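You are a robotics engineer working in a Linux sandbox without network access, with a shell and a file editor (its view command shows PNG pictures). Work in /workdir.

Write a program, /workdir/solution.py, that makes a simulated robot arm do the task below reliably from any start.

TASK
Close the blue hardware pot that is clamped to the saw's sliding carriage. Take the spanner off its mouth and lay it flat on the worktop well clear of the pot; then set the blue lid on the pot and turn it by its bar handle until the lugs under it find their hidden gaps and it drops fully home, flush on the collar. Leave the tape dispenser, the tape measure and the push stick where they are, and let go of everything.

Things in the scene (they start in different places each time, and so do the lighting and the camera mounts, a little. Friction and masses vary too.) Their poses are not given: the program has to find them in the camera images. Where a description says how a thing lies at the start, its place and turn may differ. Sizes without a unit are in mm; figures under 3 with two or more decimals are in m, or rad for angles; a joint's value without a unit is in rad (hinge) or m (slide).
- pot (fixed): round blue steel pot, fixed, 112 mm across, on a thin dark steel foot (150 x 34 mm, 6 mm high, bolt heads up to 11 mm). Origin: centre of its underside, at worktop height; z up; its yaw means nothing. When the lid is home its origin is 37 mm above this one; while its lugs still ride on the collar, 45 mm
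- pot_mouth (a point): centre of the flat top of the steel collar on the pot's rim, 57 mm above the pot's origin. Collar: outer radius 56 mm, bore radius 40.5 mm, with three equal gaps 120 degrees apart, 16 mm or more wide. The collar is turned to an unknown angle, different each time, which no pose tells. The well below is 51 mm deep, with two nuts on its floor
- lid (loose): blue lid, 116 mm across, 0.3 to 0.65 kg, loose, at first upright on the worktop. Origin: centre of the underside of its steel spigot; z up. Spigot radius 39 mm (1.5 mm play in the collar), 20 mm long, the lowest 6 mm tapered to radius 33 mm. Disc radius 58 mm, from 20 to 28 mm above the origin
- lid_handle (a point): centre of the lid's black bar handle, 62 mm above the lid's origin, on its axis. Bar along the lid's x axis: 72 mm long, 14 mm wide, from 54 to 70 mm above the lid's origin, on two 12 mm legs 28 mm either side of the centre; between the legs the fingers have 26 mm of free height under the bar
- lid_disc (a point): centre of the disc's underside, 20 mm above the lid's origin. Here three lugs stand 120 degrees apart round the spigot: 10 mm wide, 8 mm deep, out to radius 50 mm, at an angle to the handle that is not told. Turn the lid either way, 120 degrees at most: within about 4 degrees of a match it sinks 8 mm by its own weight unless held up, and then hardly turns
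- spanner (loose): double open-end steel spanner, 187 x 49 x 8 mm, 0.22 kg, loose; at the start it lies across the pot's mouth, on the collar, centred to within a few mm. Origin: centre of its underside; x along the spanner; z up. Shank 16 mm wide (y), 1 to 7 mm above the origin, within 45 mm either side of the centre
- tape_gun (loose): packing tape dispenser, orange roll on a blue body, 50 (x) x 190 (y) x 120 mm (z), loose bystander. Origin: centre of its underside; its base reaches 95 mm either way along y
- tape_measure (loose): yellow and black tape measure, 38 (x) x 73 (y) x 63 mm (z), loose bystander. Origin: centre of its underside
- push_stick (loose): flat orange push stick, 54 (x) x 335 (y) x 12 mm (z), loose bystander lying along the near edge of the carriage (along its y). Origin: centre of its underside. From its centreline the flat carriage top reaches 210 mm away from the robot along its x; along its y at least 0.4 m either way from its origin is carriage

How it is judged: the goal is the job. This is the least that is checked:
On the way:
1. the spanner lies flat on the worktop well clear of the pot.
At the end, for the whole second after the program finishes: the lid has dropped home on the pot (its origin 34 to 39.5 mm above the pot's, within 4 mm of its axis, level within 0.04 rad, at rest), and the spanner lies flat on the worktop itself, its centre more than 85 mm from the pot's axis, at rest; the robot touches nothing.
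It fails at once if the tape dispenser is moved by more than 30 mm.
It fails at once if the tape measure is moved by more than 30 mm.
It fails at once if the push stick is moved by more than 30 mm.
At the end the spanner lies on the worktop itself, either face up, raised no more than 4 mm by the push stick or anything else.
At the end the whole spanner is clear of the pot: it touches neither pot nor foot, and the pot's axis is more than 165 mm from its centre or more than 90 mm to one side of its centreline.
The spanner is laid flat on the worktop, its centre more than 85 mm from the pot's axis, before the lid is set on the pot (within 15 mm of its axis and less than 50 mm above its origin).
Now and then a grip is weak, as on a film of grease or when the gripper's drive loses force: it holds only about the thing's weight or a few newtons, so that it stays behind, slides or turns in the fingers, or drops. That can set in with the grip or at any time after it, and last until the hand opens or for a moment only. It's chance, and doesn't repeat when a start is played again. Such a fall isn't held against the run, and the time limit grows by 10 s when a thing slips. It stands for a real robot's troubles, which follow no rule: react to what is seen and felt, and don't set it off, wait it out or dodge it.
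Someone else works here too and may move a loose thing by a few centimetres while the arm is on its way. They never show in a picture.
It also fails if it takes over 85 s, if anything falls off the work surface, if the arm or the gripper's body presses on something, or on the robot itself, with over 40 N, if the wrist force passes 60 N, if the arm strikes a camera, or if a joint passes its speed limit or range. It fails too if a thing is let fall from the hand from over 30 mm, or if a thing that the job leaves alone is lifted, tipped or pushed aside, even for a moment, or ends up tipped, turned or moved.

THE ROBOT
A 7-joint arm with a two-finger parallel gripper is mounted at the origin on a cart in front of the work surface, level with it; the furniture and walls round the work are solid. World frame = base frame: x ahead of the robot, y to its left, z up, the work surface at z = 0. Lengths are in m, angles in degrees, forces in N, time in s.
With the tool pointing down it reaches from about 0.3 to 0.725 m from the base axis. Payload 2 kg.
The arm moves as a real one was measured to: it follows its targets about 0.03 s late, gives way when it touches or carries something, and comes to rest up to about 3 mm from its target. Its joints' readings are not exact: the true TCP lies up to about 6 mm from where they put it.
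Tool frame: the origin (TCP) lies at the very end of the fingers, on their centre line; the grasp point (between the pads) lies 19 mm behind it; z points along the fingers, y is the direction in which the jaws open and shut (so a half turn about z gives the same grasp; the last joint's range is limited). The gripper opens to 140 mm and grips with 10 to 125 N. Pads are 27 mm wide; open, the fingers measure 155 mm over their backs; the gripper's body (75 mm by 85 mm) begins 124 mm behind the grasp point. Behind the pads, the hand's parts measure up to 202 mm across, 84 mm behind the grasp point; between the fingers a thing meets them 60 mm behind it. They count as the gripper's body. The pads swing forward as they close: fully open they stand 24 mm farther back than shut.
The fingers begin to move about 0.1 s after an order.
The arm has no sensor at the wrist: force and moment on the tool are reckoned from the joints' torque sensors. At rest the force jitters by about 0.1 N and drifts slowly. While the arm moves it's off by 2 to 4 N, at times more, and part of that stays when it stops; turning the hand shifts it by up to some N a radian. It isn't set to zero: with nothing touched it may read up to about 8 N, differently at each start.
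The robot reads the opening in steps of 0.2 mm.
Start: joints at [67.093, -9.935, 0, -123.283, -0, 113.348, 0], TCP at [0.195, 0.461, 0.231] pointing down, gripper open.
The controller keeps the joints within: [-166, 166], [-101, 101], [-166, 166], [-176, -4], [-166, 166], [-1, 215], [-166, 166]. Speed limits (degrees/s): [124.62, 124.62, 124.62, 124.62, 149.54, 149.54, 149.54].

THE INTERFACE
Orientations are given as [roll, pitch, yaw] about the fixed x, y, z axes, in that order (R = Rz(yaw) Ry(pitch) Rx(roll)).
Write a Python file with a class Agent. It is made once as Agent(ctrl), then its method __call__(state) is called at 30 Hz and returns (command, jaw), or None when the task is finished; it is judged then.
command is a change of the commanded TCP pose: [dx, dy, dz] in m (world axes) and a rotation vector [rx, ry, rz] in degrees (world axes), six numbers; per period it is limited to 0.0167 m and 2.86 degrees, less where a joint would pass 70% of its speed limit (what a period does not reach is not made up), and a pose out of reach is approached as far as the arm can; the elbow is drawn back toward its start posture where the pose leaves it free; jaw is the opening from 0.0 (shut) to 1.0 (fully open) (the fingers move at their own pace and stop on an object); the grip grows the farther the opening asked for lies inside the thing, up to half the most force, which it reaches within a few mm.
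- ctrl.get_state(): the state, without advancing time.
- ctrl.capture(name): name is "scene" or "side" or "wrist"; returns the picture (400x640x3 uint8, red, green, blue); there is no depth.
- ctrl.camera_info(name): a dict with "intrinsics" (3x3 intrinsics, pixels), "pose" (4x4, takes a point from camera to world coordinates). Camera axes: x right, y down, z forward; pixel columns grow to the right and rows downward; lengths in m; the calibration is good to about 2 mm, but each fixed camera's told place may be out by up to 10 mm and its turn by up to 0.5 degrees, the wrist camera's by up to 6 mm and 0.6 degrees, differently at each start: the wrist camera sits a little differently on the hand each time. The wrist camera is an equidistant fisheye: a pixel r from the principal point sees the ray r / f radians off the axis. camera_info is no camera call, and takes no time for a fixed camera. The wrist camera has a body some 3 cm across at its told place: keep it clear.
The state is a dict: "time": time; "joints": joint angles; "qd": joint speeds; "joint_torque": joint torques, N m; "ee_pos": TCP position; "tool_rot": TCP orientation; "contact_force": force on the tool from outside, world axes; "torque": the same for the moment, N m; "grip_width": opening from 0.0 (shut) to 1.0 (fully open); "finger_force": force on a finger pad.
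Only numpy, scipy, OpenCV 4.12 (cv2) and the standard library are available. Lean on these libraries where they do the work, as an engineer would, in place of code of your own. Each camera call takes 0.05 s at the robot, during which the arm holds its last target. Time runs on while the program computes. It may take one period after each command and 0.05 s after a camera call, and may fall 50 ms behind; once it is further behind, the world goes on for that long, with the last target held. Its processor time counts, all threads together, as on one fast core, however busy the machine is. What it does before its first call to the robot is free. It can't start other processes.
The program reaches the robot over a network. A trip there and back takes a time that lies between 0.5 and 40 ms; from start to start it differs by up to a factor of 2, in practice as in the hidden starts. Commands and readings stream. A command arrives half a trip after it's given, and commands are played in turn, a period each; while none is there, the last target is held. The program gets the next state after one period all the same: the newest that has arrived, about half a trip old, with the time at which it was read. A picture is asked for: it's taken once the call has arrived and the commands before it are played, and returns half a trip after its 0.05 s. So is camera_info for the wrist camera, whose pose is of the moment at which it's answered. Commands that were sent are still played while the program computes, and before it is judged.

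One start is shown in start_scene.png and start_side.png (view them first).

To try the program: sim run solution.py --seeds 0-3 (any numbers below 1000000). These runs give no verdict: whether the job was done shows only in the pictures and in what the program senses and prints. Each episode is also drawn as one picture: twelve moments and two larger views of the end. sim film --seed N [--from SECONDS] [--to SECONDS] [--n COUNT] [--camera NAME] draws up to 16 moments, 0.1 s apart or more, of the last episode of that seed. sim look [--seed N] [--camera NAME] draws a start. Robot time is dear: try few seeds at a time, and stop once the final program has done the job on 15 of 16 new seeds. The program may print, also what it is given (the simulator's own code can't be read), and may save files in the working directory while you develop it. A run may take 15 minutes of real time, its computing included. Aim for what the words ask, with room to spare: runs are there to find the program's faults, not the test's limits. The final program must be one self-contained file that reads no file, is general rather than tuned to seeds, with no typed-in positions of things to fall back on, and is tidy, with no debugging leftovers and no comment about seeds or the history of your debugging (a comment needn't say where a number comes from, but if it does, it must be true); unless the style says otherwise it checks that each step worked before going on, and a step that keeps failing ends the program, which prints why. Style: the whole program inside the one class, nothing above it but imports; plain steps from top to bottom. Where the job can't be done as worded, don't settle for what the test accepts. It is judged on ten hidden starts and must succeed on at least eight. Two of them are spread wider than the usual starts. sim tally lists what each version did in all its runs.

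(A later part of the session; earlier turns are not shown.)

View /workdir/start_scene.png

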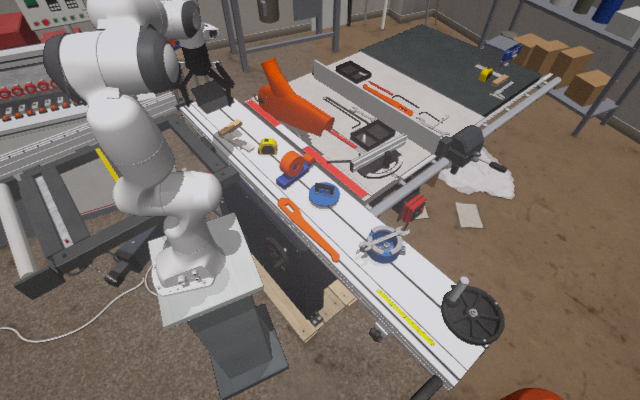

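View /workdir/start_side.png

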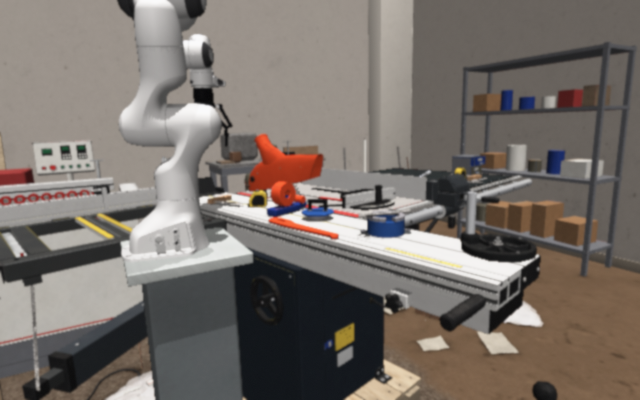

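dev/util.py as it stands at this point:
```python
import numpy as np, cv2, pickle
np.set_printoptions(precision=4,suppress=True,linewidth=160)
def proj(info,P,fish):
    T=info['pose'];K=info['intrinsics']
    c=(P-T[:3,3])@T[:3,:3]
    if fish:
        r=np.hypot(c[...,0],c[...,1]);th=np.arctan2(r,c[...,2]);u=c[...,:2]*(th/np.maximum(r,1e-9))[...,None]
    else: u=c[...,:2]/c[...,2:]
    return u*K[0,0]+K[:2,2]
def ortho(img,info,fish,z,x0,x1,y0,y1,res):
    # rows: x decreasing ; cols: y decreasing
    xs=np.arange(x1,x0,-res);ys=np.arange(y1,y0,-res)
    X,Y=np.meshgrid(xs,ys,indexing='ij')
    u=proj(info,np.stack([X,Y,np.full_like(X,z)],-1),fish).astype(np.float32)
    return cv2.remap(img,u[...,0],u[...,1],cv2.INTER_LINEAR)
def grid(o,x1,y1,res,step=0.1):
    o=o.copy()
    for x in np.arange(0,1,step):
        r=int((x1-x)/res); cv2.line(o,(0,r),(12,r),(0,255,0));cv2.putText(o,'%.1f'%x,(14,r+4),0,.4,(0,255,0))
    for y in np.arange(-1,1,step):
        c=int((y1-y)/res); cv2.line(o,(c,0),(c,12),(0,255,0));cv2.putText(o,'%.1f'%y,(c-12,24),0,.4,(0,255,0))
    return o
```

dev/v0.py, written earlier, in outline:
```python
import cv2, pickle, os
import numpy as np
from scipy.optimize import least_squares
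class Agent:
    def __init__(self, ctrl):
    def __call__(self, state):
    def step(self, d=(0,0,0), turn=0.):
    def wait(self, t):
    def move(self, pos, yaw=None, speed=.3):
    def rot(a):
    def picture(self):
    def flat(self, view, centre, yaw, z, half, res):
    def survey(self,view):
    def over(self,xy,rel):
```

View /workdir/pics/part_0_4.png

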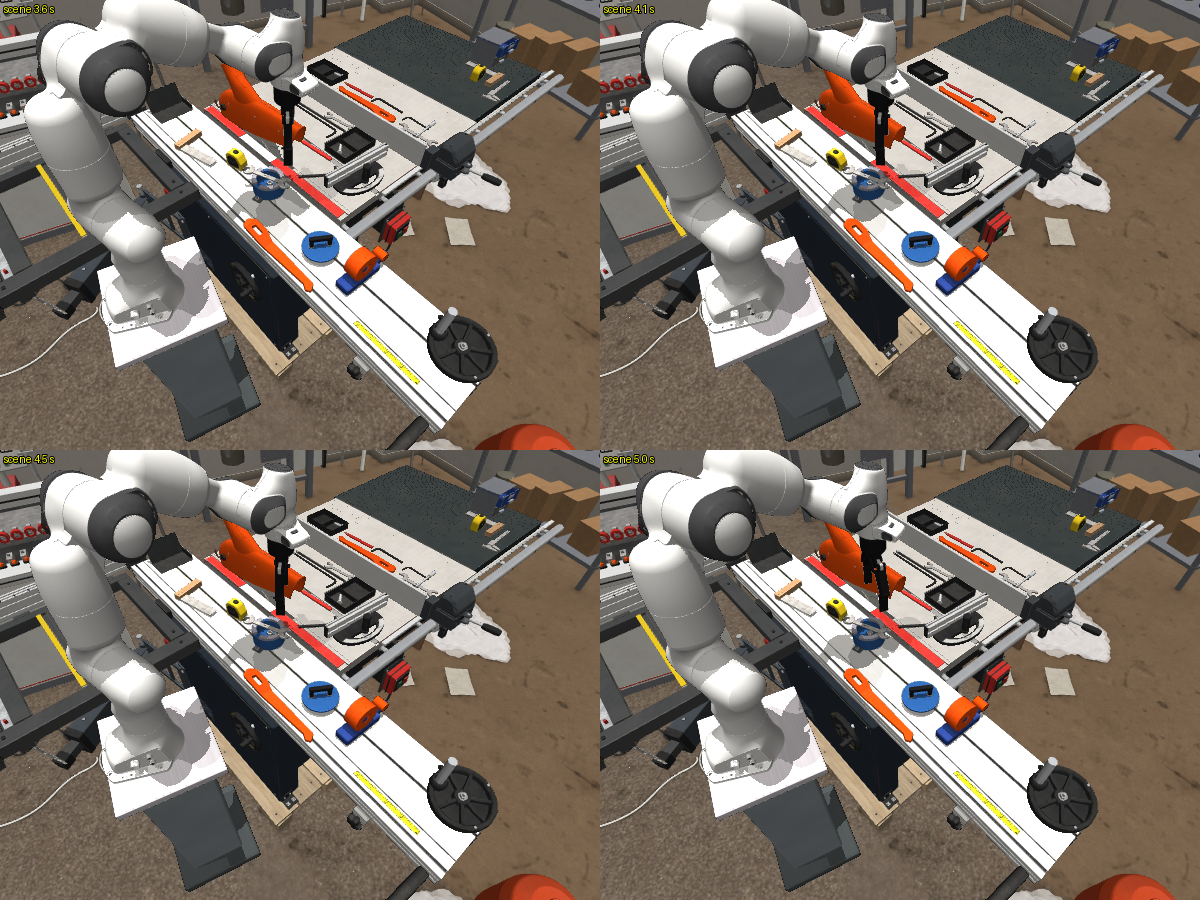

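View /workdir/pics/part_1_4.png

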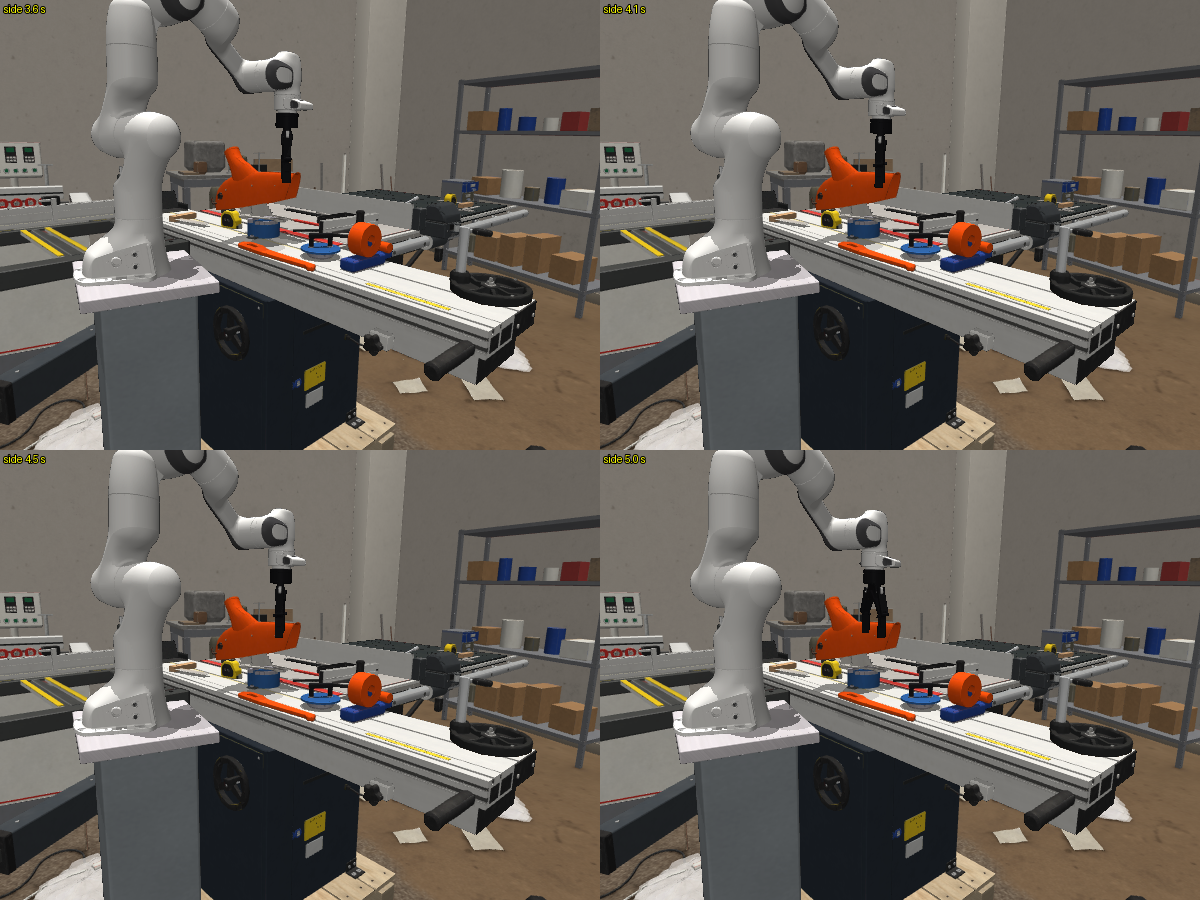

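```bash
cd /workdir/dev; cat > tri.py <<'E'
from util import *
from v0 import Agent
p,K,lid,pot=pickle.load(open('data/c_437_258.pkl','rb'))
d=pickle.load(open('p0.pkl','rb'))
# space carving of the orange guard
views=[(x[0][0],dict(pose=x[0][1],intrinsics=K),True) for x in p[:3]]+[(*d['scene'],False),(*d['side'],False),(*d['wrist'],True)]
g=np.stack(np.meshgrid(np.arange(.15,.45,.005),np.arange(.1,.8,.005),np.arange(0,.35,.005),indexing='ij'),-1)
P=g.copy();P[...,:2]=g[...,:2]@Agent.rot(14.5).T+(.365,-.02)
ok=np.ones(g.shape[:3],bool)
for im,i,f in views:
    R,G,B=cv2.split(im.astype('f4'));m=((R-B)/(R+B+20)>.4)&(G-B>8)
    if f:m|=R<35
    m=cv2.morphologyEx(m.astype('u1'),cv2.MORPH_CLOSE,np.ones((5,5)))>0
    u=proj(i,P,f).round().astype(int);ins=(u[...,0]>=0)&(u[...,0]<640)&(u[...,1]>=0)&(u[...,1]<400)
    ok&=~ins|m[u[...,1].clip(0,399),u[...,0].clip(0,639)]
q=g[ok]
for v in np.arange(.2,.7,.04):
    s=q[(q[:,1]>=v)&(q[:,1]<v+.04)]
    if len(s):print(round(v,2),s.min(0),s.max(0))
E
python3 tri.py
```

```text
0.2 [0.2  0.2  0.14] [0.305 0.235 0.205]
0.24 [0.215 0.24  0.115] [0.33  0.275 0.205]
0.28 [0.205 0.28  0.095] [0.34  0.315 0.205]
0.32 [0.2   0.32  0.085] [0.345 0.355 0.205]
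0.36 [0.15 0.36 0.  ] [0.36  0.395 0.285]
0.4 [0.15 0.4  0.  ] [0.38  0.435 0.285]
0.44 [0.15 0.44 0.  ] [0.36  0.475 0.285]
0.48 [0.16 0.48 0.  ] [0.39  0.515 0.285]
0.52 [0.175 0.52  0.   ] [0.395 0.555 0.285]
0.56 [0.18 0.56 0.  ] [0.42  0.595 0.28 ]
0.6 [0.2 0.6 0. ] [0.445 0.635 0.28 ]
0.64 [0.22 0.64 0.  ] [0.45  0.675 0.27 ]
0.68 [0.245 0.68  0.   ] [0.45  0.715 0.245]
```

```bash
cd /workdir/dev; cat > t1.py <<'E'
from util import *
import glob
from v0 import Agent
from scipy.optimize import least_squares
a=Agent.__new__(Agent)
def blueness(o):
    R,G,B=cv2.split(o); return (B-R)/(B+R+20)
def circle(view,c,z,rad):
    o,xy=a.flat(view,c,0,z,(.12,.12),.001)
    b=blueness(o)
    r=np.hypot(*np.mgrid[-70:71,-70:71])/1000
    k=lambda a,b:((r>=a)&(r<b))/((r>=a)&(r<b)).sum()
    s=cv2.filter2D(np.clip(b,.05,.2),-1,k(rad-.012,rad-.002)-k(rad+.001,rad+.009)); c=xy.reshape(-1,2)[s.argmax()]
    o,xy=a.flat(view,c,0,z,(.08,.08),.0005)
    out=[]
    for ch in (0,1):
        if ch==0: f=np.clip(blueness(o),0,.3)
        else: f=-np.log(o[...,0]+10)
        pol=cv2.warpPolar(f,(160,180),(160,160),160,cv2.INTER_LINEAR)
        g=-np.gradient(cv2.GaussianBlur(pol,(0,0),1),axis=1)
        lo=int(rad*2000)-10; i=g[:,lo:lo+21].argmax(1)+lo
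        ang=np.arange(180)*np.pi/90
        P=c+np.c_[np.sin(ang),np.cos(ang)]*i[:,None]*.0005
        fit=least_squares(lambda q:(np.linalg.norm(P-q[:2],axis=1)-q[2])*1000,[*c,rad],loss='cauchy',f_scale=.4,x_scale=.001)
        out.append((fit.x,(abs(fit.fun)<.8).mean()))
    return out
acc=[]
for f in sorted(glob.glob('data/c_*')):
    p,a.K,lid,pot=pickle.load(open(f,'rb'))
    print(f)
    for i,c,z,r in((1,pot,.057,.0405),(2,pot,.057,.0405),(3,lid,.028,.058)):
        o=circle(p[i][0],c,z,r); print('  ',[( (x*1000).round(1),round(q,2)) for x,q in o])
        if i<3:
            best=[]
            for t in np.arange(0,180,1.):
                b=np.clip(blueness(a.flat(p[i][0],o[1][0][:2],t,.064,(.034,.02),.0005)[0]),0,.15).mean(0)
                s=np.convolve(b,np.r_[np.ones(5),-np.ones(5),np.zeros(22),-np.ones(5),np.ones(5)],'same'); best.append((s.max(),t,(s.argmax()-40)*.0005))
            s,t,v=max(best); acc.append(a.flat(p[i][0],o[1][0][:2]+a.rot(t)@(0,v),t,.064,(.11,.035),.00025)[0]); print('    sp',t,v)
im=np.hstack(acc[::2]+acc[1:2]).astype('u1')
for y in range(40,881,40): cv2.line(im,(0,y),(8,y),(255,0,0))
cv2.imwrite('../m.png',im[...,::-1])
E
python3 t1.py
```

View /workdir/m.png

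```text
data/c_404_225.pkl
   [(array([402. , 236.6,  38.9]), np.float64(0.79)), (array([402. , 237.2,  39.3]), np.float64(0.77))]
    sp 0.0 0.0005
   [(array([394.2, 240.1,  39. ]), np.float64(0.84)), (array([394.1, 240.6,  39.2]), np.float64(0.77))]
    sp 1.0 0.0005
   [(array([533.4, -68.4,  56.7]), np.float64(1.0)), (array([533.3, -68.5,  56.2]), np.float64(1.0))]
data/c_437_258.pkl
   [(array([448.2, 243.6,  38.4]), np.float64(0.87)), (array([448.5, 243.4,  39.3]), np.float64(0.74))]
    sp 126.0 0.0025
   [(array([448.2, 242.4,  38.2]), np.float64(0.77)), (array([448.8, 241.2,  39.5]), np.float64(0.75))]
    sp 126.0 0.003
   [(array([483.7, -74.1,  56.3]), np.float64(0.99)), (array([483.8, -73.9,  55.9]), np.float64(1.0))]
data/c_463_93.pkl
   [(array([462.6,  99.6,  39.1]), np.float64(0.83)), (array([462.5,  99.7,  40. ]), np.float64(0.77))]
    sp 95.0 -0.001
   [(array([467.7, 104.7,  38.8]), np.float64(0.78)), (array([467.5, 105. ,  40.3]), np.float64(0.8))]
    sp 95.0 -0.0005
   [(array([ 494. , -329.1,   57.1]), np.float64(0.95)), (array([ 494. , -329.1,   57.1]), np.float64(0.94))]
data/c_476_24.pkl
   [(array([470.5,  16.4,  39.7]), np.float64(0.8)), (array([470.6,  16.6,  39.4]), np.float64(0.72))]
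    sp 53.0 0.001
   [(array([469.9,  16.5,  39.6]), np.float64(0.81)), (array([469.9,  16. ,  39.6]), np.float64(0.71))]
    sp 52.0 0.001
   [(array([ 526.6, -137. ,   57.4]), np.float64(0.97)), (array([ 526.8, -136.9,   56.9]), np.float64(0.99))]
data/c_479_57.pkl
   [(array([513.1, -64.3,  36.8]), np.float64(0.34)), (array([512.5, -59.9,  38.5]), np.float64(0.36))]
    sp 23.0 -0.02
   [(array([474.2,  42.8,  38.9]), np.float64(0.82)), (array([474. ,  42.5,  39.3]), np.float64(0.76))]
    sp 40.0 0.0
   [(array([ 512. , -104.7,   56.7]), np.float64(0.98)), (array([ 512.1, -104.8,   56.1]), np.float64(1.0))]
data/c_572_-282.pkl
   [(array([ 577. , -301.6,   39.6]), np.float64(0.78)), (array([ 576.9, -301.4,   39.4]), np.float64(0.71))]
    sp 38.0 0.001
   [(array([ 577.9, -295.3,   39.8]), np.float64(0.72)), (array([ 577.8, -295.3,   39.5]), np.float64(0.73))]
    sp 38.0 0.0015
   [(array([485.7,  37.7,  57.2]), np.float64(0.96)), (array([485.7,  37.5,  56.7]), np.float64(1.0))]
```

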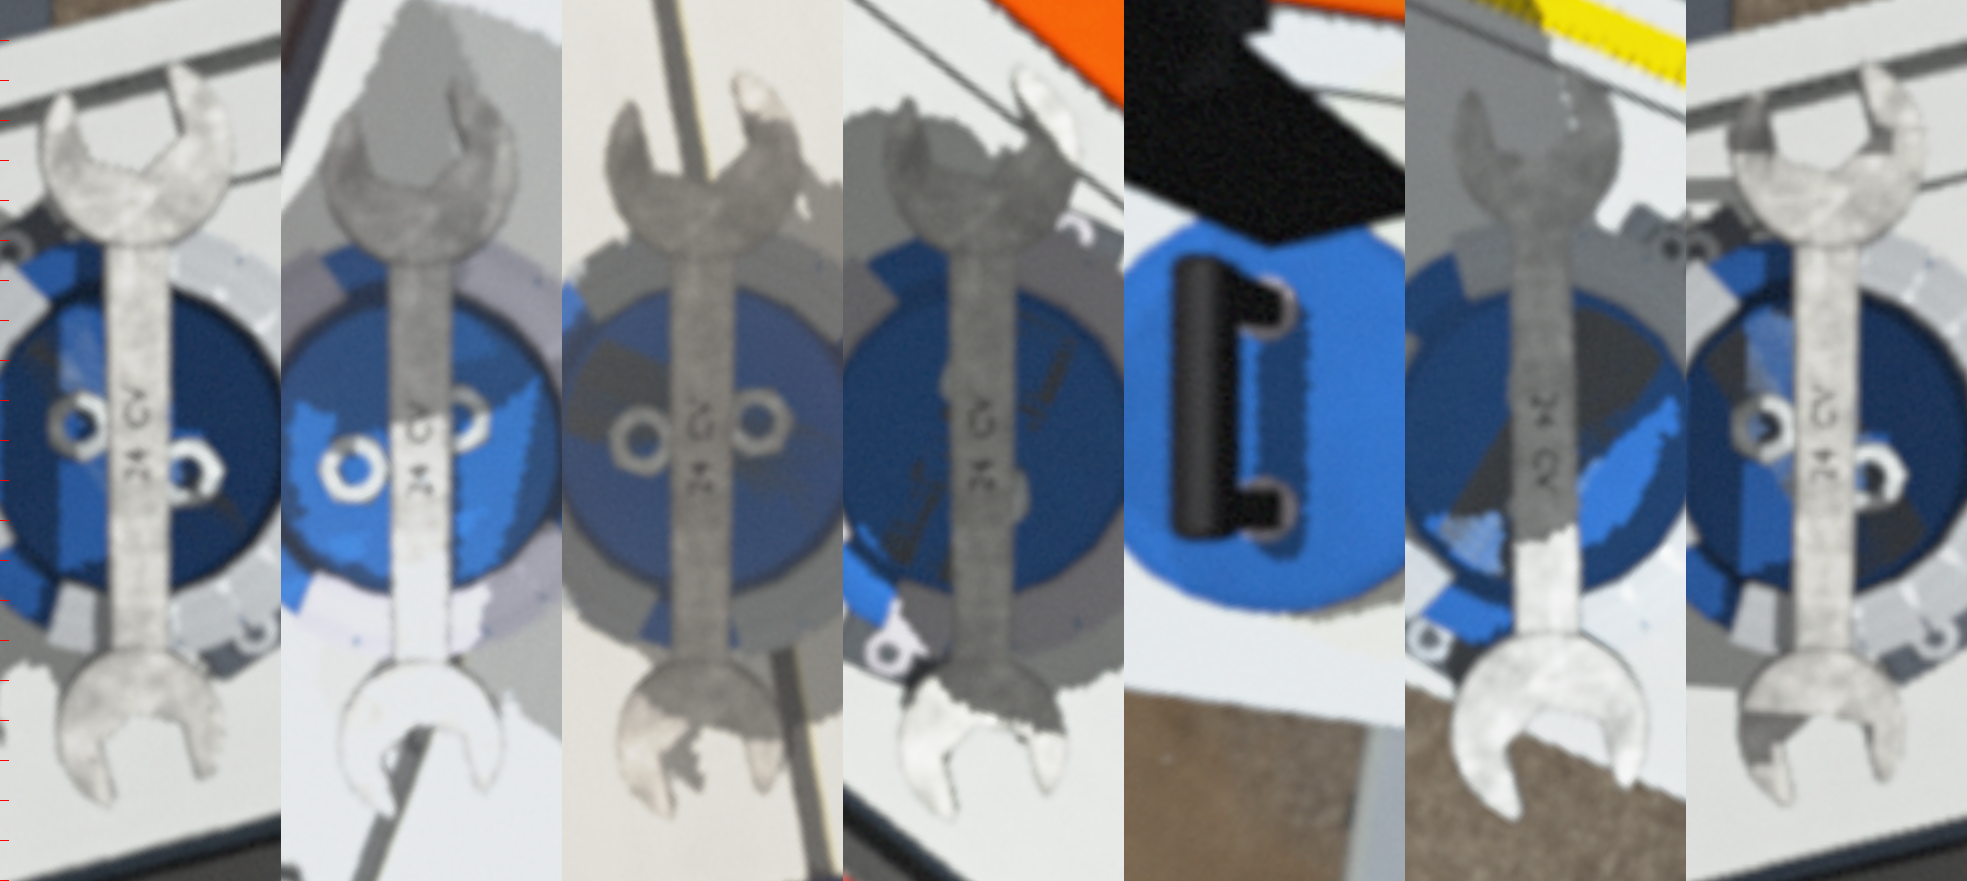

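```bash
cd /workdir; cat > solution.py <<'E'
import cv2
import numpy as np
from scipy.optimize import least_squares


class Agent:
    """Takes the spanner off the pot, lays it down, sets the lid on and turns it home.

    job() is a generator that yields one command per period. The hand always points
    down, so its pose is a position and a yaw. Lengths are in m, angles in degrees.
    "u" runs across the carriage from the push stick's centreline, "v" along it.
    """

    RATE = 30
    TRIES = 4
    STROKE = 0.140          # full opening of the jaws
    GAP = 0.040             # opening used everywhere: keeps the hand slim beside the saw
    LOOK_Z = 0.18           # fingertip height for travel and for close pictures
    SURVEY = (0.55, 0.0, 0.30)

    COLLAR_Z, BORE_R, FOOT_R = 0.057, 0.0405, 0.078
    SHANK_TOP, SHANK_W = 0.007, 0.016
    DISC_TOP, DISC_R = 0.028, 0.058
    BAR_TOP, BAR_W = 0.070, 0.014
    RIDING_Z, HOME_Z = 0.045, 0.037
    CARRIAGE_U, CARRIAGE_V = 0.21, 0.40

    def __init__(self, ctrl):
        self.ctrl = ctrl
        self.state = ctrl.get_state()
        self.target = np.array(self.state["ee_pos"], float)
        self.yaw = float(self.state["tool_rot"][2])
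        self.opening = self.state["grip_width"] * self.STROKE
        self.opening_goal = self.GAP
        camera = ctrl.camera_info("wrist")
        self.intrinsics = np.array(camera["intrinsics"])
        self.camera_xy = (np.array(camera["pose"])[:2, 3] - self.target[:2]) @ self.rot(self.yaw)
        self.camera_error = np.zeros(2)     # true minus told place, in the hand's frame
        self.z_error = None                 # read minus true fingertip height at the pot
        self.steps = self.job()

    def __call__(self, state):
        self.state = state
        try:
            return next(self.steps, None)
        except RuntimeError as why:
            print(f"Stopped: {why}")
            return None

    # ------------------------------------------------------------------ the job

    def job(self):
        view = yield from self.survey()
        self.find_carriage(view)
        self.find_lid_roughly(view)
        self.find_pot_roughly(view)
        self.map_clutter(view)
        view = yield from self.measure_pot_and_camera()
        yield from self.clear_spanner(view)
        yield from self.close_pot()
        self.say("done: the lid is home and the spanner lies clear")

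    def measure_pot_and_camera(self):
        """See the bore from two sides; the difference is the camera's mounting error."""
        for _ in range(self.TRIES):
            seen = []
            for side in (-75, 75):
                view = yield from self.look_at(self.pot, self.carriage_yaw + side)
                centre = self.find_circle(view, self.pot, self.COLLAR_Z, self.BORE_R, 0.035)
                if centre is not None:
                    self.pot = centre
                    seen.append((centre, self.rot(self.yaw)))
            if len(seen) == 2:
                (first, first_rot), (second, second_rot) = seen
                error = np.linalg.solve(first_rot - second_rot, second - first)
                if np.linalg.norm(error) < 0.015:
                    self.camera_error = error
                    self.pot = second + second_rot @ error
                    view[1][:2, 3] += second_rot @ error
                    return view
        raise RuntimeError("cannot measure the pot's mouth")

    def clear_spanner(self, view):
        spanner = self.find_spanner(view, self.pot, (0.05, 0.05))
        for _ in range(self.TRIES):
            if spanner is None:
                spanner = yield from self.search_spanner()
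            if spanner is None:
                continue
            if self.lies_clear(*spanner):
                return
            laid = None
            if (yield from self.grip_spanner(*spanner)):
                laid = yield from self.lay_spanner()
            yield from self.let_go()
            spanner = None
            if laid is not None:
                view = yield from self.look_at(laid, self.yaw)
                spanner = self.find_spanner(view, laid, (0.04, 0.04))
            if spanner is not None and self.lies_clear(*spanner):
                return
            self.say("the spanner is not lying clear yet")
            spanner = None
        raise RuntimeError("cannot get the spanner onto the worktop")

    def search_spanner(self):
        view = yield from self.survey()
        self.find_lid_roughly(view)
        self.map_clutter(view)
        rough = self.find_spanner(view, self.world(0.1, 0), (0.14, 0.45), res=0.002)
        if rough is None:
            return None
        view = yield from self.look_at(rough[0], self.yaw)
        return self.find_spanner(view, rough[0], (0.05, 0.05))

    def grip_spanner(self, centre, yaw, top):
        """Feel the shank's top with shut fingers, then grip it at the fingertips."""
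        self.opening_goal = 0.0
        yield from self.approach(centre, top + 0.016, self.hand_yaw(centre, yaw))
        if not (yield from self.lower(top - 0.025, 5)):
            self.say("no spanner under the fingers")
            return False
        felt = self.position[2]
        if self.z_error is None and abs(felt - self.COLLAR_Z - self.SHANK_TOP) < 0.01:
            self.z_error = felt - self.COLLAR_Z - self.SHANK_TOP
        yield from self.shift(0.008)
        yield from self.set_jaws(self.GAP)
        if (yield from self.lower(felt - 0.009, 5)):
            yield from self.unload()
        self.grip_depth = felt - self.position[2]
        return (yield from self.grip(self.SHANK_W))

    def lay_spanner(self):
        """Carry the spanner to a free place and set it down. Returns that place."""
        spot, yaw = self.choose_spot()
        rest = max(self.SHANK_TOP - self.grip_depth, 0) + (self.z_error or 0)
        if not (yield from self.carry(spot, yaw, rest, 0.095, self.SHANK_W)):
            return None
        yield from self.lower(rest + 0.014, 8, speed=0.08)
        yield from self.lower(rest - 0.012, 5)
        if self.position[2] > rest + 0.006:
            self.say("the spanner has turned in the fingers: pressing it flat")
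            yield from self.lower(rest - 0.005, 20)
        yield from self.unload()
        return spot

    def close_pot(self):
        for attempt in range(self.TRIES + 1):
            lid = yield from self.measure_lid(lost=attempt > 0)
            if lid is None:
                continue
            turned = False
            if (yield from self.grip_lid(*lid)) and (yield from self.seat_lid(lid[0], lid[2])):
                turned = yield from self.turn_lid()
            if turned and (yield from self.lid_is_home()):
                yield from self.let_go()
                return
            self.say("the lid is not home yet")
            yield from self.let_go()
        raise RuntimeError("cannot get the lid home")

    def measure_lid(self, lost):
        """Returns the lid's centre, its bar's yaw and the height of its origin."""
        for attempt in range(self.TRIES):
            base = self.RIDING_Z if np.linalg.norm(self.lid - self.pot) < 0.085 else 0.0
            view = yield from self.look_at(self.lid, self.hand_yaw(self.lid, self.bar_yaw))
            centre = self.find_circle(view, self.lid, base + self.DISC_TOP, self.DISC_R, 0.06)
            if centre is None:
                self.find_lid_roughly((yield from self.survey()))
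                continue
            moved, self.lid = np.linalg.norm(centre - self.lid), centre
            if moved < 0.02:
                self.bar_yaw = self.find_bar(view, centre, base + self.BAR_TOP)
                return centre, self.bar_yaw, base
        return None

    def grip_lid(self, centre, yaw, base):
        top = base + self.BAR_TOP + (self.z_error or 0)
        yield from self.approach(centre, top + 0.015, self.hand_yaw(centre, yaw))
        if (yield from self.lower(top - 0.025, 6, speed=0.05)):
            self.say("the fingers met something above the lid's bar")
            return False
        yield from self.wait(0.2)
        return (yield from self.grip(self.BAR_W))

    def seat_lid(self, centre, base):
        """Bring the lid over the pot and press its lugs lightly onto the collar."""
        rest = self.position[2] - base
        riding = rest + self.RIDING_Z
        if np.linalg.norm(centre - self.pot) > 0.004:
            yaw = self.azimuth(self.pot) + np.clip(self.yaw - self.azimuth(self.pot), -120, 120)
            if not (yield from self.carry(self.pot, yaw, rest, 0.06, self.BAR_W)):
                return False
            self.lid = self.pot
            yield from self.lower(riding + 0.022, 8, speed=0.06)
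            yield from self.centre_on(self.pot)
        touched = yield from self.lower(riding - 0.02, 10)
        return touched and self.position[2] < riding + 0.006 and self.holds(self.BAR_W)

    def turn_lid(self):
        """Turn the pressed lid until its lugs have sunk into the gaps and stop it."""
        way = 1 if self.yaw < self.azimuth(self.pot) else -1
        start_yaw, start_z, start_target_z = self.yaw, self.position[2], self.target[2]
        start_torque = self.state["torque"][2]
        stopped, speed = False, 0.0
        while abs(self.yaw - start_yaw) < 135 and not stopped:
            sunk = np.clip(start_z - self.position[2], 0, 0.009)
            speed = min(speed + 3, 30 if sunk < 0.002 else 12)
            follow = start_target_z - (sunk if sunk > 0.002 else 0) - self.target[2]
            yield from self.step((0, 0, np.clip(follow, -0.0005, 0)), way * speed / self.RATE)
            stopped = way * (start_torque - self.state["torque"][2]) > 1.0 or not self.holds(self.BAR_W)
        wound = (self.yaw - self.state["tool_rot"][2] + 180) % 360 - 180
        yield from self.move(self.target, self.yaw - wound - 2 * way)
        self.say(f"turned {abs(self.yaw - start_yaw):.0f} deg, sank {1000 * (start_z - self.position[2]):.1f} mm")
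        yield from self.unload()
        return True

    def lid_is_home(self):
        """Let go of the lid and feel how high its bar stands."""
        home = self.HOME_Z + self.BAR_TOP + (self.z_error or 0)
        yield from self.set_jaws(self.GAP)
        yield from self.move([*self.target[:2], max(home + 0.02, self.position[2] + 0.03)])
        yield from self.set_jaws(0.0)
        touched = yield from self.lower(home - 0.008, 5)
        above = self.position[2] - home
        self.say(f"the bar stands {1000 * above:+.1f} mm from its home height")
        yield from self.shift(0.01)
        return touched and above < 0.003

    # ------------------------------------------------------------------ moving

    @property
    def position(self):
        return np.asarray(self.state["ee_pos"])

    def step(self, move=(0, 0, 0), turn=0.0):
        self.target = self.target + move
        self.yaw += turn
        self.opening += np.clip(self.opening_goal - self.opening, -0.003, 0.003)
        yield np.r_[move, 0, 0, turn], self.opening / self.STROKE

    def wait(self, seconds):
        for _ in range(round(seconds * self.RATE)):
            yield from self.step()

    def move(self, goal, yaw=None, speed=0.3):
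        """Straight move. Speed ramps last one 0.5 s swing of the arm, so it doesn't ring."""
        path = np.asarray(goal, float) - self.target
        turn = 0.0 if yaw is None else yaw - self.yaw
        periods = int(self.RATE * max(np.linalg.norm(path) / speed, abs(turn) / 80)) + 1
        shares = np.convolve(np.convolve(np.ones(periods), np.ones(15)), np.ones(4))
        for share in shares / shares.sum():
            yield from self.step(path * share, turn * share)

    def shift(self, up):
        yield from self.move([*self.target[:2], self.position[2] + up])

    def centre_on(self, xy):
        """Take out what the arm falls short of its target, sideways."""
        yield from self.wait(0.2)
        error = np.clip(xy - self.position[:2], -0.004, 0.004)
        for _ in range(4):
            yield from self.step((*error / 4, 0))
        yield from self.wait(0.2)

    def approach(self, xy, z, yaw):
        yield from self.move([*xy, max(z, 0.08)], yaw)
        if z < 0.075:
            yield from self.move([*xy, z], speed=0.15)
        yield from self.centre_on(xy)

    def lower(self, z, force, speed=0.018):
        """Go down to z, or until something pushes back. Returns whether something did."""
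        yield from self.wait(0.1)
        free = self.state["contact_force"][2]
        felt, pace = [0.0] * 3, 0.0
        while self.target[2] > z + 1e-6:
            pace = min(pace + speed / 12, speed, 3 * (self.target[2] - z) + 0.018)
            yield from self.step((0, 0, -min(pace / self.RATE, self.target[2] - z)))
            felt = felt[1:] + [self.state["contact_force"][2] - free]
            if min(felt) > force:
                yield from self.wait(0.1)
                return True
        yield from self.wait(0.1)
        return False

    def unload(self):
        """Stop pressing: bring the target back up to where the hand is."""
        rise = max(self.position[2] + 0.0005 - self.target[2], 0)
        for _ in range(6):
            yield from self.step((0, 0, rise / 6))
        yield from self.wait(0.1)

    def set_jaws(self, opening):
        self.opening_goal = opening
        while abs(self.opening - opening) > 1e-6:
            yield from self.step()
        yield from self.wait(0.2)

    def grip(self, width):
        yield from self.set_jaws(0.0)
        yield from self.wait(0.1)
        if not self.holds(width):
            self.say("the grip missed")
        return self.holds(width)

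    def holds(self, width):
        return abs(self.state["grip_width"] * self.STROKE - width) < 0.005

    def carry(self, xy, yaw, rest, radius, width):
        """Lift the load just over what is in the way and take it to xy.

        rest is the hand's height with the load on the worktop. Returns whether it is still held.
        """
        line = np.linspace(self.target[:2], xy, 20)
        room = np.linalg.norm(self.tall[:, None] - line, axis=2).min(initial=1.0)
        z = rest + (0.095 if room > radius + 0.04 else 0.15)
        for goal, goal_yaw in (([*self.target[:2], z], None), ([*xy, z], yaw)):
            yield from self.move(goal, goal_yaw, speed=0.25)
            yield from self.wait(0.1)
            if not self.holds(width):
                self.say("the load has slipped out")
                return False
        return True

    def let_go(self):
        yield from self.set_jaws(self.GAP)
        yield from self.move([*self.target[:2], self.LOOK_Z])

    def hand_yaw(self, xy, line_yaw):
        """The nearest yaw that lays the hand along a line, well within the wrist's range."""
        yaws = [line_yaw + 180 * k for k in range(-3, 4)]
        return min((yaw for yaw in yaws if abs(yaw - self.azimuth(xy)) <= 135), key=lambda yaw: abs(yaw - self.yaw))

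    # ------------------------------------------------------------------ pictures

    def picture(self):
        yield from self.wait(0.25)
        image = self.ctrl.capture("wrist")
        pose = np.array(self.ctrl.camera_info("wrist")["pose"])
        pose[:2, 3] += self.rot(self.yaw) @ self.camera_error
        return image, pose

    def survey(self):
        yield from self.move(self.SURVEY, 0.0, speed=0.4)
        return (yield from self.picture())

    def look_at(self, xy, wanted_yaw):
        """Picture from straight above xy, the hand within reach and short of the blade guard."""
        def fault(yaw):
            hand = xy - self.rot(yaw) @ self.camera_xy
            excess = (max(abs(np.linalg.norm(hand) - 0.515) - 0.195, 0) + max(self.local(hand)[0] - 0.18, 0))
            return 1e4 * excess + abs(yaw - wanted_yaw)

        yaw = min(self.azimuth(xy) + np.arange(-150, 151, 2), key=fault)
        yield from self.move([*(xy - self.rot(yaw) @ self.camera_xy), self.LOOK_Z], yaw)
        return (yield from self.picture())

    def plan(self, view, centre, yaw, z, half, res):
        """The fisheye picture redrawn on the level plane z, and each cell's world xy.

        Rows run along the direction yaw, columns square to it.
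        """
        image, pose = view
        rows, columns = (np.arange(-round(h / res), round(h / res) + 1) * res for h in half)
        xy = np.stack(np.meshgrid(rows, columns, indexing="ij"), -1) @ self.rot(yaw).T + centre
        rays = ((np.dstack([xy, np.full(xy.shape[:2], z)]) - pose[:3, 3]) @ pose[:3, :3]).astype(np.float32)
        off_axis = np.hypot(rays[..., 0], rays[..., 1]) + 1e-9
        scale = self.intrinsics[0, 0] * np.arctan2(off_axis, rays[..., 2]) / off_axis
        pixels = (rays[..., :2] * scale[..., None] + self.intrinsics[:2, 2]).astype(np.float32)
        return cv2.remap(image.astype(np.float32), pixels, None, cv2.INTER_LINEAR,
                         borderMode=cv2.BORDER_REPLICATE), xy

    def carriage_plan(self, view, z, res):
        return self.plan(view, self.world(0.1, 0), self.carriage_yaw, z, (0.16, 0.5), res)

    @staticmethod
    def blueness(image):
        red, _, blue = cv2.split(image)
        return (blue - red) / (blue + red + 20)

    def blue(self, image):
        return np.clip((self.blueness(image) - 0.05) / 0.08, 0, 1)

    def orange(self, image):
        red, green, blue = cv2.split(image)
        tint = (green - blue) / np.maximum(red - blue, 1)
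        return ((self.blueness(image) < -0.25) & (tint > 0.1) & (tint < 0.65)).astype(np.float32)

    @staticmethod
    def ring_mean(image, inner, outer, res):
        n = int(outer / res) + 1
        radius = np.hypot(*np.mgrid[-n:n + 1, -n:n + 1]) * res
        ring = (radius >= inner) & (radius < outer)
        return cv2.filter2D(image, -1, ring / ring.sum())

    def find_carriage(self, view):
        """Its direction from its long edges and grooves, its origin from the push stick."""
        res, ahead = 0.002, np.array([0.45, 0.0])
        image, _ = self.plan(view, ahead, 0, 0.0, (0.2, 0.5), res)
        edges = cv2.Canny(image.astype(np.uint8), 60, 150)
        lines = cv2.HoughLines(edges, 1, np.radians(0.25), 120)
        if lines is None:
            raise RuntimeError("cannot see the carriage")
        self.carriage_yaw = 90 - np.degrees(np.median(lines[:5, 0, 1]))
        image, xy = self.plan(view, ahead, self.carriage_yaw, 0.012, (0.25, 0.5), res)
        orange = self.orange(image)
        inside, around = cv2.blur(orange, (167, 27)), cv2.blur(orange, (187, 47))
        score = inside - (around * 187 * 47 - inside * 167 * 27) / (187 * 47 - 167 * 27)
        if score.max() < 0.3:
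            raise RuntimeError("cannot see the push stick")
        self.origin = xy[score > score.max() - 0.02].mean(0)

    def find_lid_roughly(self, view):
        res = 0.003
        image, xy = self.carriage_plan(view, self.DISC_TOP, res)
        blue = self.blue(image)
        score = self.ring_mean(blue, 0.04, 0.056, res) - self.ring_mean(blue, 0.062, 0.072, res)
        if score.max() < 0.55:
            raise RuntimeError("cannot see the lid standing upright")
        self.lid = xy.reshape(-1, 2)[score.argmax()]
        self.bar_yaw = self.find_bar(view, self.lid, self.DISC_TOP)

    def find_pot_roughly(self, view):
        """The blue thing that is not the lid and has no orange roll on it."""
        res = 0.003
        image, xy = self.carriage_plan(view, 0.04, res)
        blue = self.blue(image) * (np.linalg.norm(xy - self.lid, axis=2) > 0.068)
        score = self.ring_mean(blue, 0, 0.05, res) - 3 * self.ring_mean(self.orange(image), 0, 0.06, res)
        if score.max() < 0.2:
            raise RuntimeError("cannot see the pot")
        self.pot = xy.reshape(-1, 2)[score.argmax()]

    def find_circle(self, view, near, z, radius, reach):
        """Centre of a blue circle of about that radius within reach of near, or None."""
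        image, xy = self.plan(view, near, 0, z, (reach + radius + 0.01,) * 2, 0.002)
        blue = self.blue(image)
        score = (self.ring_mean(blue, radius - 0.012, radius - 0.002, 0.002)
                 - self.ring_mean(blue, radius + 0.001, radius + 0.009, 0.002))
        score[np.linalg.norm(xy - near, axis=2) > reach] = -1
        centre = xy.reshape(-1, 2)[score.argmax()]

        res, n, rays = 0.0005, 160, 180
        image, _ = self.plan(view, centre, 0, z, (n * res,) * 2, res)
        polar = cv2.warpPolar(np.clip(self.blueness(image), 0, 0.3), (n, rays), (n, n), n, cv2.INTER_LINEAR)
        fall = -np.gradient(cv2.GaussianBlur(polar, (0, 0), 1), axis=1)
        first = round((radius - 0.006) / res)
        fall = fall[:, first:first + 23]
        angles = np.linspace(0, 2 * np.pi, rays, endpoint=False)
        rim = centre + np.c_[np.sin(angles), np.cos(angles)] * (first + fall.argmax(1))[:, None] * res
        rim = rim[fall.max(1) > 0.008]
        if len(rim) < rays / 3:
            return None
        fit = least_squares(lambda c: np.linalg.norm(1000 * rim - c[:2], axis=1) - c[2],
                            1000 * np.r_[centre, radius], loss="cauchy", f_scale=0.4)
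        return fit.x[:2] / 1000 if (abs(fit.fun) < 1).sum() > 0.4 * rays else None

    def find_bar(self, view, centre, z):
        image, xy = self.plan(view, centre, 0, z, (0.05, 0.05), 0.001)
        bar = xy[(self.blue(image) < 0.5) & (np.linalg.norm(xy - centre, axis=2) < 0.046)]
        if len(bar) < 50:
            raise RuntimeError("cannot see the lid's bar")
        along = np.linalg.eigh(np.cov(bar.T))[1][:, 1]
        return self.azimuth(along)

    def spanner_outline(self, yaw, res):
        """Template of the shank's and heads' edges: cos and sin of twice their normals' angle."""
        along = np.arange(-0.05, 0.046, 0.001)
        parts = [np.c_[along, np.full_like(along, side), np.full_like(along, np.pi / 2)] for side in (-0.008, 0.008)]
        for x, radius in ((0.071, 0.024), (-0.075, 0.021)):
            angle = np.radians(np.arange(65, 296, 2)) + (x < 0) * np.pi
            parts.append(np.c_[x + radius * np.cos(angle), radius * np.sin(angle), angle])
        edge = np.vstack(parts)
        n = round(0.095 / res)
        cells = np.round(edge[:, :2] @ self.rot(yaw).T / res).astype(int) + n
        twice = 2 * (edge[:, 2] + np.radians(yaw))
        template = np.zeros((2 * n + 1, 2 * n + 1, 2), np.float32)
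        np.add.at(template, tuple(cells.T), np.c_[np.cos(twice), np.sin(twice)] / len(edge))
        return template

    def find_spanner(self, view, near, reach, res=0.0015):
        """Centre, yaw and height of the shank's top, on the pot or lower down, or None."""
        def match(centre, z, reach, res, yaws):
            image, xy = self.plan(view, centre, self.carriage_yaw, z, np.add(reach, 0.095), res)
            shade = cv2.GaussianBlur(np.log(image[..., 0] + 20), (0, 0), 0.0008 / res)
            down, across = np.gradient(shade, res)
            field = np.dstack([down ** 2 - across ** 2, 2 * down * across])
            field /= (down ** 2 + across ** 2 + 8 ** 2)[..., None]
            field = cv2.GaussianBlur(field.astype(np.float32), (0, 0), 0.7)
            found = []
            for yaw in yaws:
                template = self.spanner_outline(yaw - self.carriage_yaw, res)
                _, score, _, (column, row) = cv2.minMaxLoc(cv2.matchTemplate(field, template, cv2.TM_CCORR))
                found.append((score, z, yaw, xy[row + len(template) // 2, column + len(template) // 2]))
            return max(found, key=lambda item: item[0])

        def refine(z):
            _, _, yaw, centre = match(near, z, reach, res, np.arange(0, 180, 4))
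            return match(centre, z, (0.008, 0.008), 0.001, [yaw + d + half for d in range(-3, 4) for half in (0, 180)])

        heights = (self.SHANK_TOP, self.SHANK_TOP + self.COLLAR_Z)
        score, z, yaw, centre = max(map(refine, heights), key=lambda item: item[0])
        self.spanner_score = score
        return (centre, yaw, z) if score > 0.25 else None

    # ------------------------------------------------------------------ free room

    def map_clutter(self, view):
        """Points of the worktop hidden by coloured things, and those under the tall dispenser."""
        image, xy = self.carriage_plan(view, 0.0, 0.004)
        u = self.local(xy)[..., 0]
        coloured = np.ptp(image, axis=2) / (image.max(axis=2) + 20) > 0.25
        coloured = cv2.morphologyEx(coloured.astype(np.uint8), cv2.MORPH_OPEN, np.ones((3, 3))) > 0
        self.cells = xy
        self.clutter = coloured & (u > -0.03) & (u < self.CARRIAGE_U)
        roll = xy[self.clutter & (self.orange(image) > 0) & (u > 0.035)]
        camera = view[1][:3, 3]
        self.tall = roll + (camera[:2] - roll) * 0.08 / camera[2]

    def room(self):
        """Distance from each cell to the nearest thing, to the dispenser and to the carriage's edge."""
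        u, v = np.moveaxis(self.local(self.cells), -1, 0)
        things = cv2.distanceTransform((~self.clutter).astype(np.uint8), cv2.DIST_L2, 5) * 0.004
        things = np.minimum(things, np.linalg.norm(self.cells - self.pot, axis=2) - self.FOOT_R)
        things = np.minimum(things, np.linalg.norm(self.cells - self.lid, axis=2) - self.DISC_R - 0.01)
        tall = np.linalg.norm(self.cells[:, :, None] - self.tall[::8], axis=3).min(axis=2, initial=1.0)
        edge = np.minimum(np.minimum(u, self.CARRIAGE_U - u), self.CARRIAGE_V - abs(v))
        return things, tall, edge

    def least_under(self, values, yaw, half_length, half_width):
        """For each cell, the least value under a rectangle centred there."""
        offsets = np.moveaxis(np.mgrid[-25:26, -25:26], 0, -1) * 0.004 @ self.rot(yaw - self.carriage_yaw)
        footprint = (abs(offsets) <= (half_length, half_width)).all(axis=2)
        return cv2.erode(values.astype(np.float32), footprint.astype(np.uint8))

    def choose_spot(self):
        """The roomiest place for the spanner, preferring a short way and a small turn."""
        things, tall, edge = self.room()
        allowed = ((np.linalg.norm(self.cells - self.pot, axis=2) > 0.2)
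                   & (abs(np.linalg.norm(self.cells, axis=2) - 0.51) < 0.17))
        way = np.linalg.norm(self.cells - self.target[:2], axis=2)
        options = []
        for turn in range(-90, 90, 10):
            yaw = self.yaw + turn
            room = np.minimum(self.least_under(np.minimum(things, 2 * edge + 0.025), yaw, 0.094, 0.025),
                              self.least_under(tall, yaw, 0.02, 0.07))
            score = np.where(allowed, np.minimum(room, 0.05) - 0.03 * way - 5e-5 * abs(turn), -1)
            best = np.unravel_index(score.argmax(), score.shape)
            options.append((score[best], room[best], yaw, self.cells[best]))
        _, room, yaw, spot = max(options, key=lambda option: option[0])
        self.spot_room = room
        if room < 0.005:
            raise RuntimeError("no room for the spanner on the carriage")
        return spot, self.hand_yaw(spot, yaw)

    def lies_clear(self, centre, yaw, top):
        """Whether a spanner seen there is on the bare worktop, well away from the pot."""
        things, _, edge = self.room()
        cell = np.unravel_index(np.linalg.norm(self.cells - centre, axis=2).argmin(), things.shape)
        return (top < self.COLLAR_Z and np.linalg.norm(centre - self.pot) > 0.18
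                and self.least_under(np.minimum(things, edge + 0.02), yaw, 0.094, 0.025)[cell] > 0)

    # ------------------------------------------------------------------ small helpers

    @staticmethod
    def rot(yaw):
        c, s = np.cos(np.radians(yaw)), np.sin(np.radians(yaw))
        return np.array([[c, -s], [s, c]])

    @staticmethod
    def azimuth(xy):
        return np.degrees(np.arctan2(xy[1], xy[0]))

    def world(self, u, v):
        return self.origin + self.rot(self.carriage_yaw) @ (u, v)

    def local(self, xy):
        return (xy - self.origin) @ self.rot(self.carriage_yaw)

    def say(self, text):
        print(f"{self.state['time']:5.1f} s  {text}")
E
cat > dev/t2.py <<'E'
from util import *
import glob,sys,time
sys.path.insert(0,'..')
from solution import Agent
a=Agent.__new__(Agent)
ims=[]
for f in sorted(glob.glob('data/s?.pkl')):
    d,l=pickle.load(open(f,'rb'));a.intrinsics=d[2][2]['intrinsics'];v=(d[2][1],d[2][2]['pose'])
    t=time.process_time()
    a.find_carriage(v);a.find_lid_roughly(v);a.find_pot_roughly(v);a.map_clutter(v)
    t1=time.process_time()
    s=a.find_spanner(v,a.world(.1,0),(.14,.45),.002)
    t2=time.process_time()
    a.target=np.r_[a.pot,.06];a.yaw=s[1] if s else 0
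    spot,yaw=a.choose_spot()
    print(f,round(a.carriage_yaw,2),a.origin,a.local(a.lid),round(a.bar_yaw),a.local(a.pot),s,round(a.spanner_score,2),'room',a.spot_room,np.diff([t,t1,t2,time.process_time()]))
    im,xy=a.carriage_plan(v,0,.00133333)
    im=im.astype('u1').copy()
    px=lambda p:tuple(int(x) for x in ((a.local(p)-(-.06,-.5))/.00133333)[::-1])
    for p in a.cells[a.clutter]:cv2.circle(im,px(p),0,(0,255,0))
    for p in a.tall:cv2.circle(im,px(p),0,(0,0,0))
    cv2.polylines(im,[np.array([px(spot+a.rot(yaw)@c) for c in((.094,.025),(.094,-.025),(-.094,-.025),(-.094,.025))])],True,(255,0,255))
    cv2.polylines(im,[np.array([px(a.world(*c)) for c in((0,.4),(0,-.4),(.21,-.4),(.21,.4))])],True,(0,255,255))
    ims.append(im)
cv2.imwrite('../m.png',np.vstack([np.hstack(ims[i:i+2]) for i in range(0,8,2)])[...,::-1])
for f in sorted(glob.glob('data/c_*')):
    p,a.intrinsics,lid,pot=pickle.load(open(f,'rb'))
    for i in (1,2):
        t=time.process_time()
        c=a.find_circle(p[i][0],pot,.057,.0405,.035);s=a.find_spanner(p[i][0],c,(.05,.05))
        print(f,c,s and ((s[0]-c)*1000,s[1:]),round(a.spanner_score,2),round(time.process_time()-t,2))
    c=a.find_circle(p[3][0],lid,.028,.058,.06);s=a.find_spanner(p[3][0],c,(.05,.05));print('  lid',c,a.find_bar(p[3][0],c,.07),round(a.spanner_score,2))
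E
cd dev; python3 t2.py
```

View /workdir/m.png

```text
Traceback (most recent call last):
  File "/workdir/dev/t2.py", line 10, in <module>
    a.find_carriage(v);a.find_lid_roughly(v);a.find_pot_roughly(v);a.map_clutter(v)
                       ~~~~~~~~~~~~~~~~~~^^^
  File "/workdir/dev/../solution.py", line 420, in find_lid_roughly
    raise RuntimeError("cannot see the lid standing upright")
RuntimeError: cannot see the lid standing upright
```

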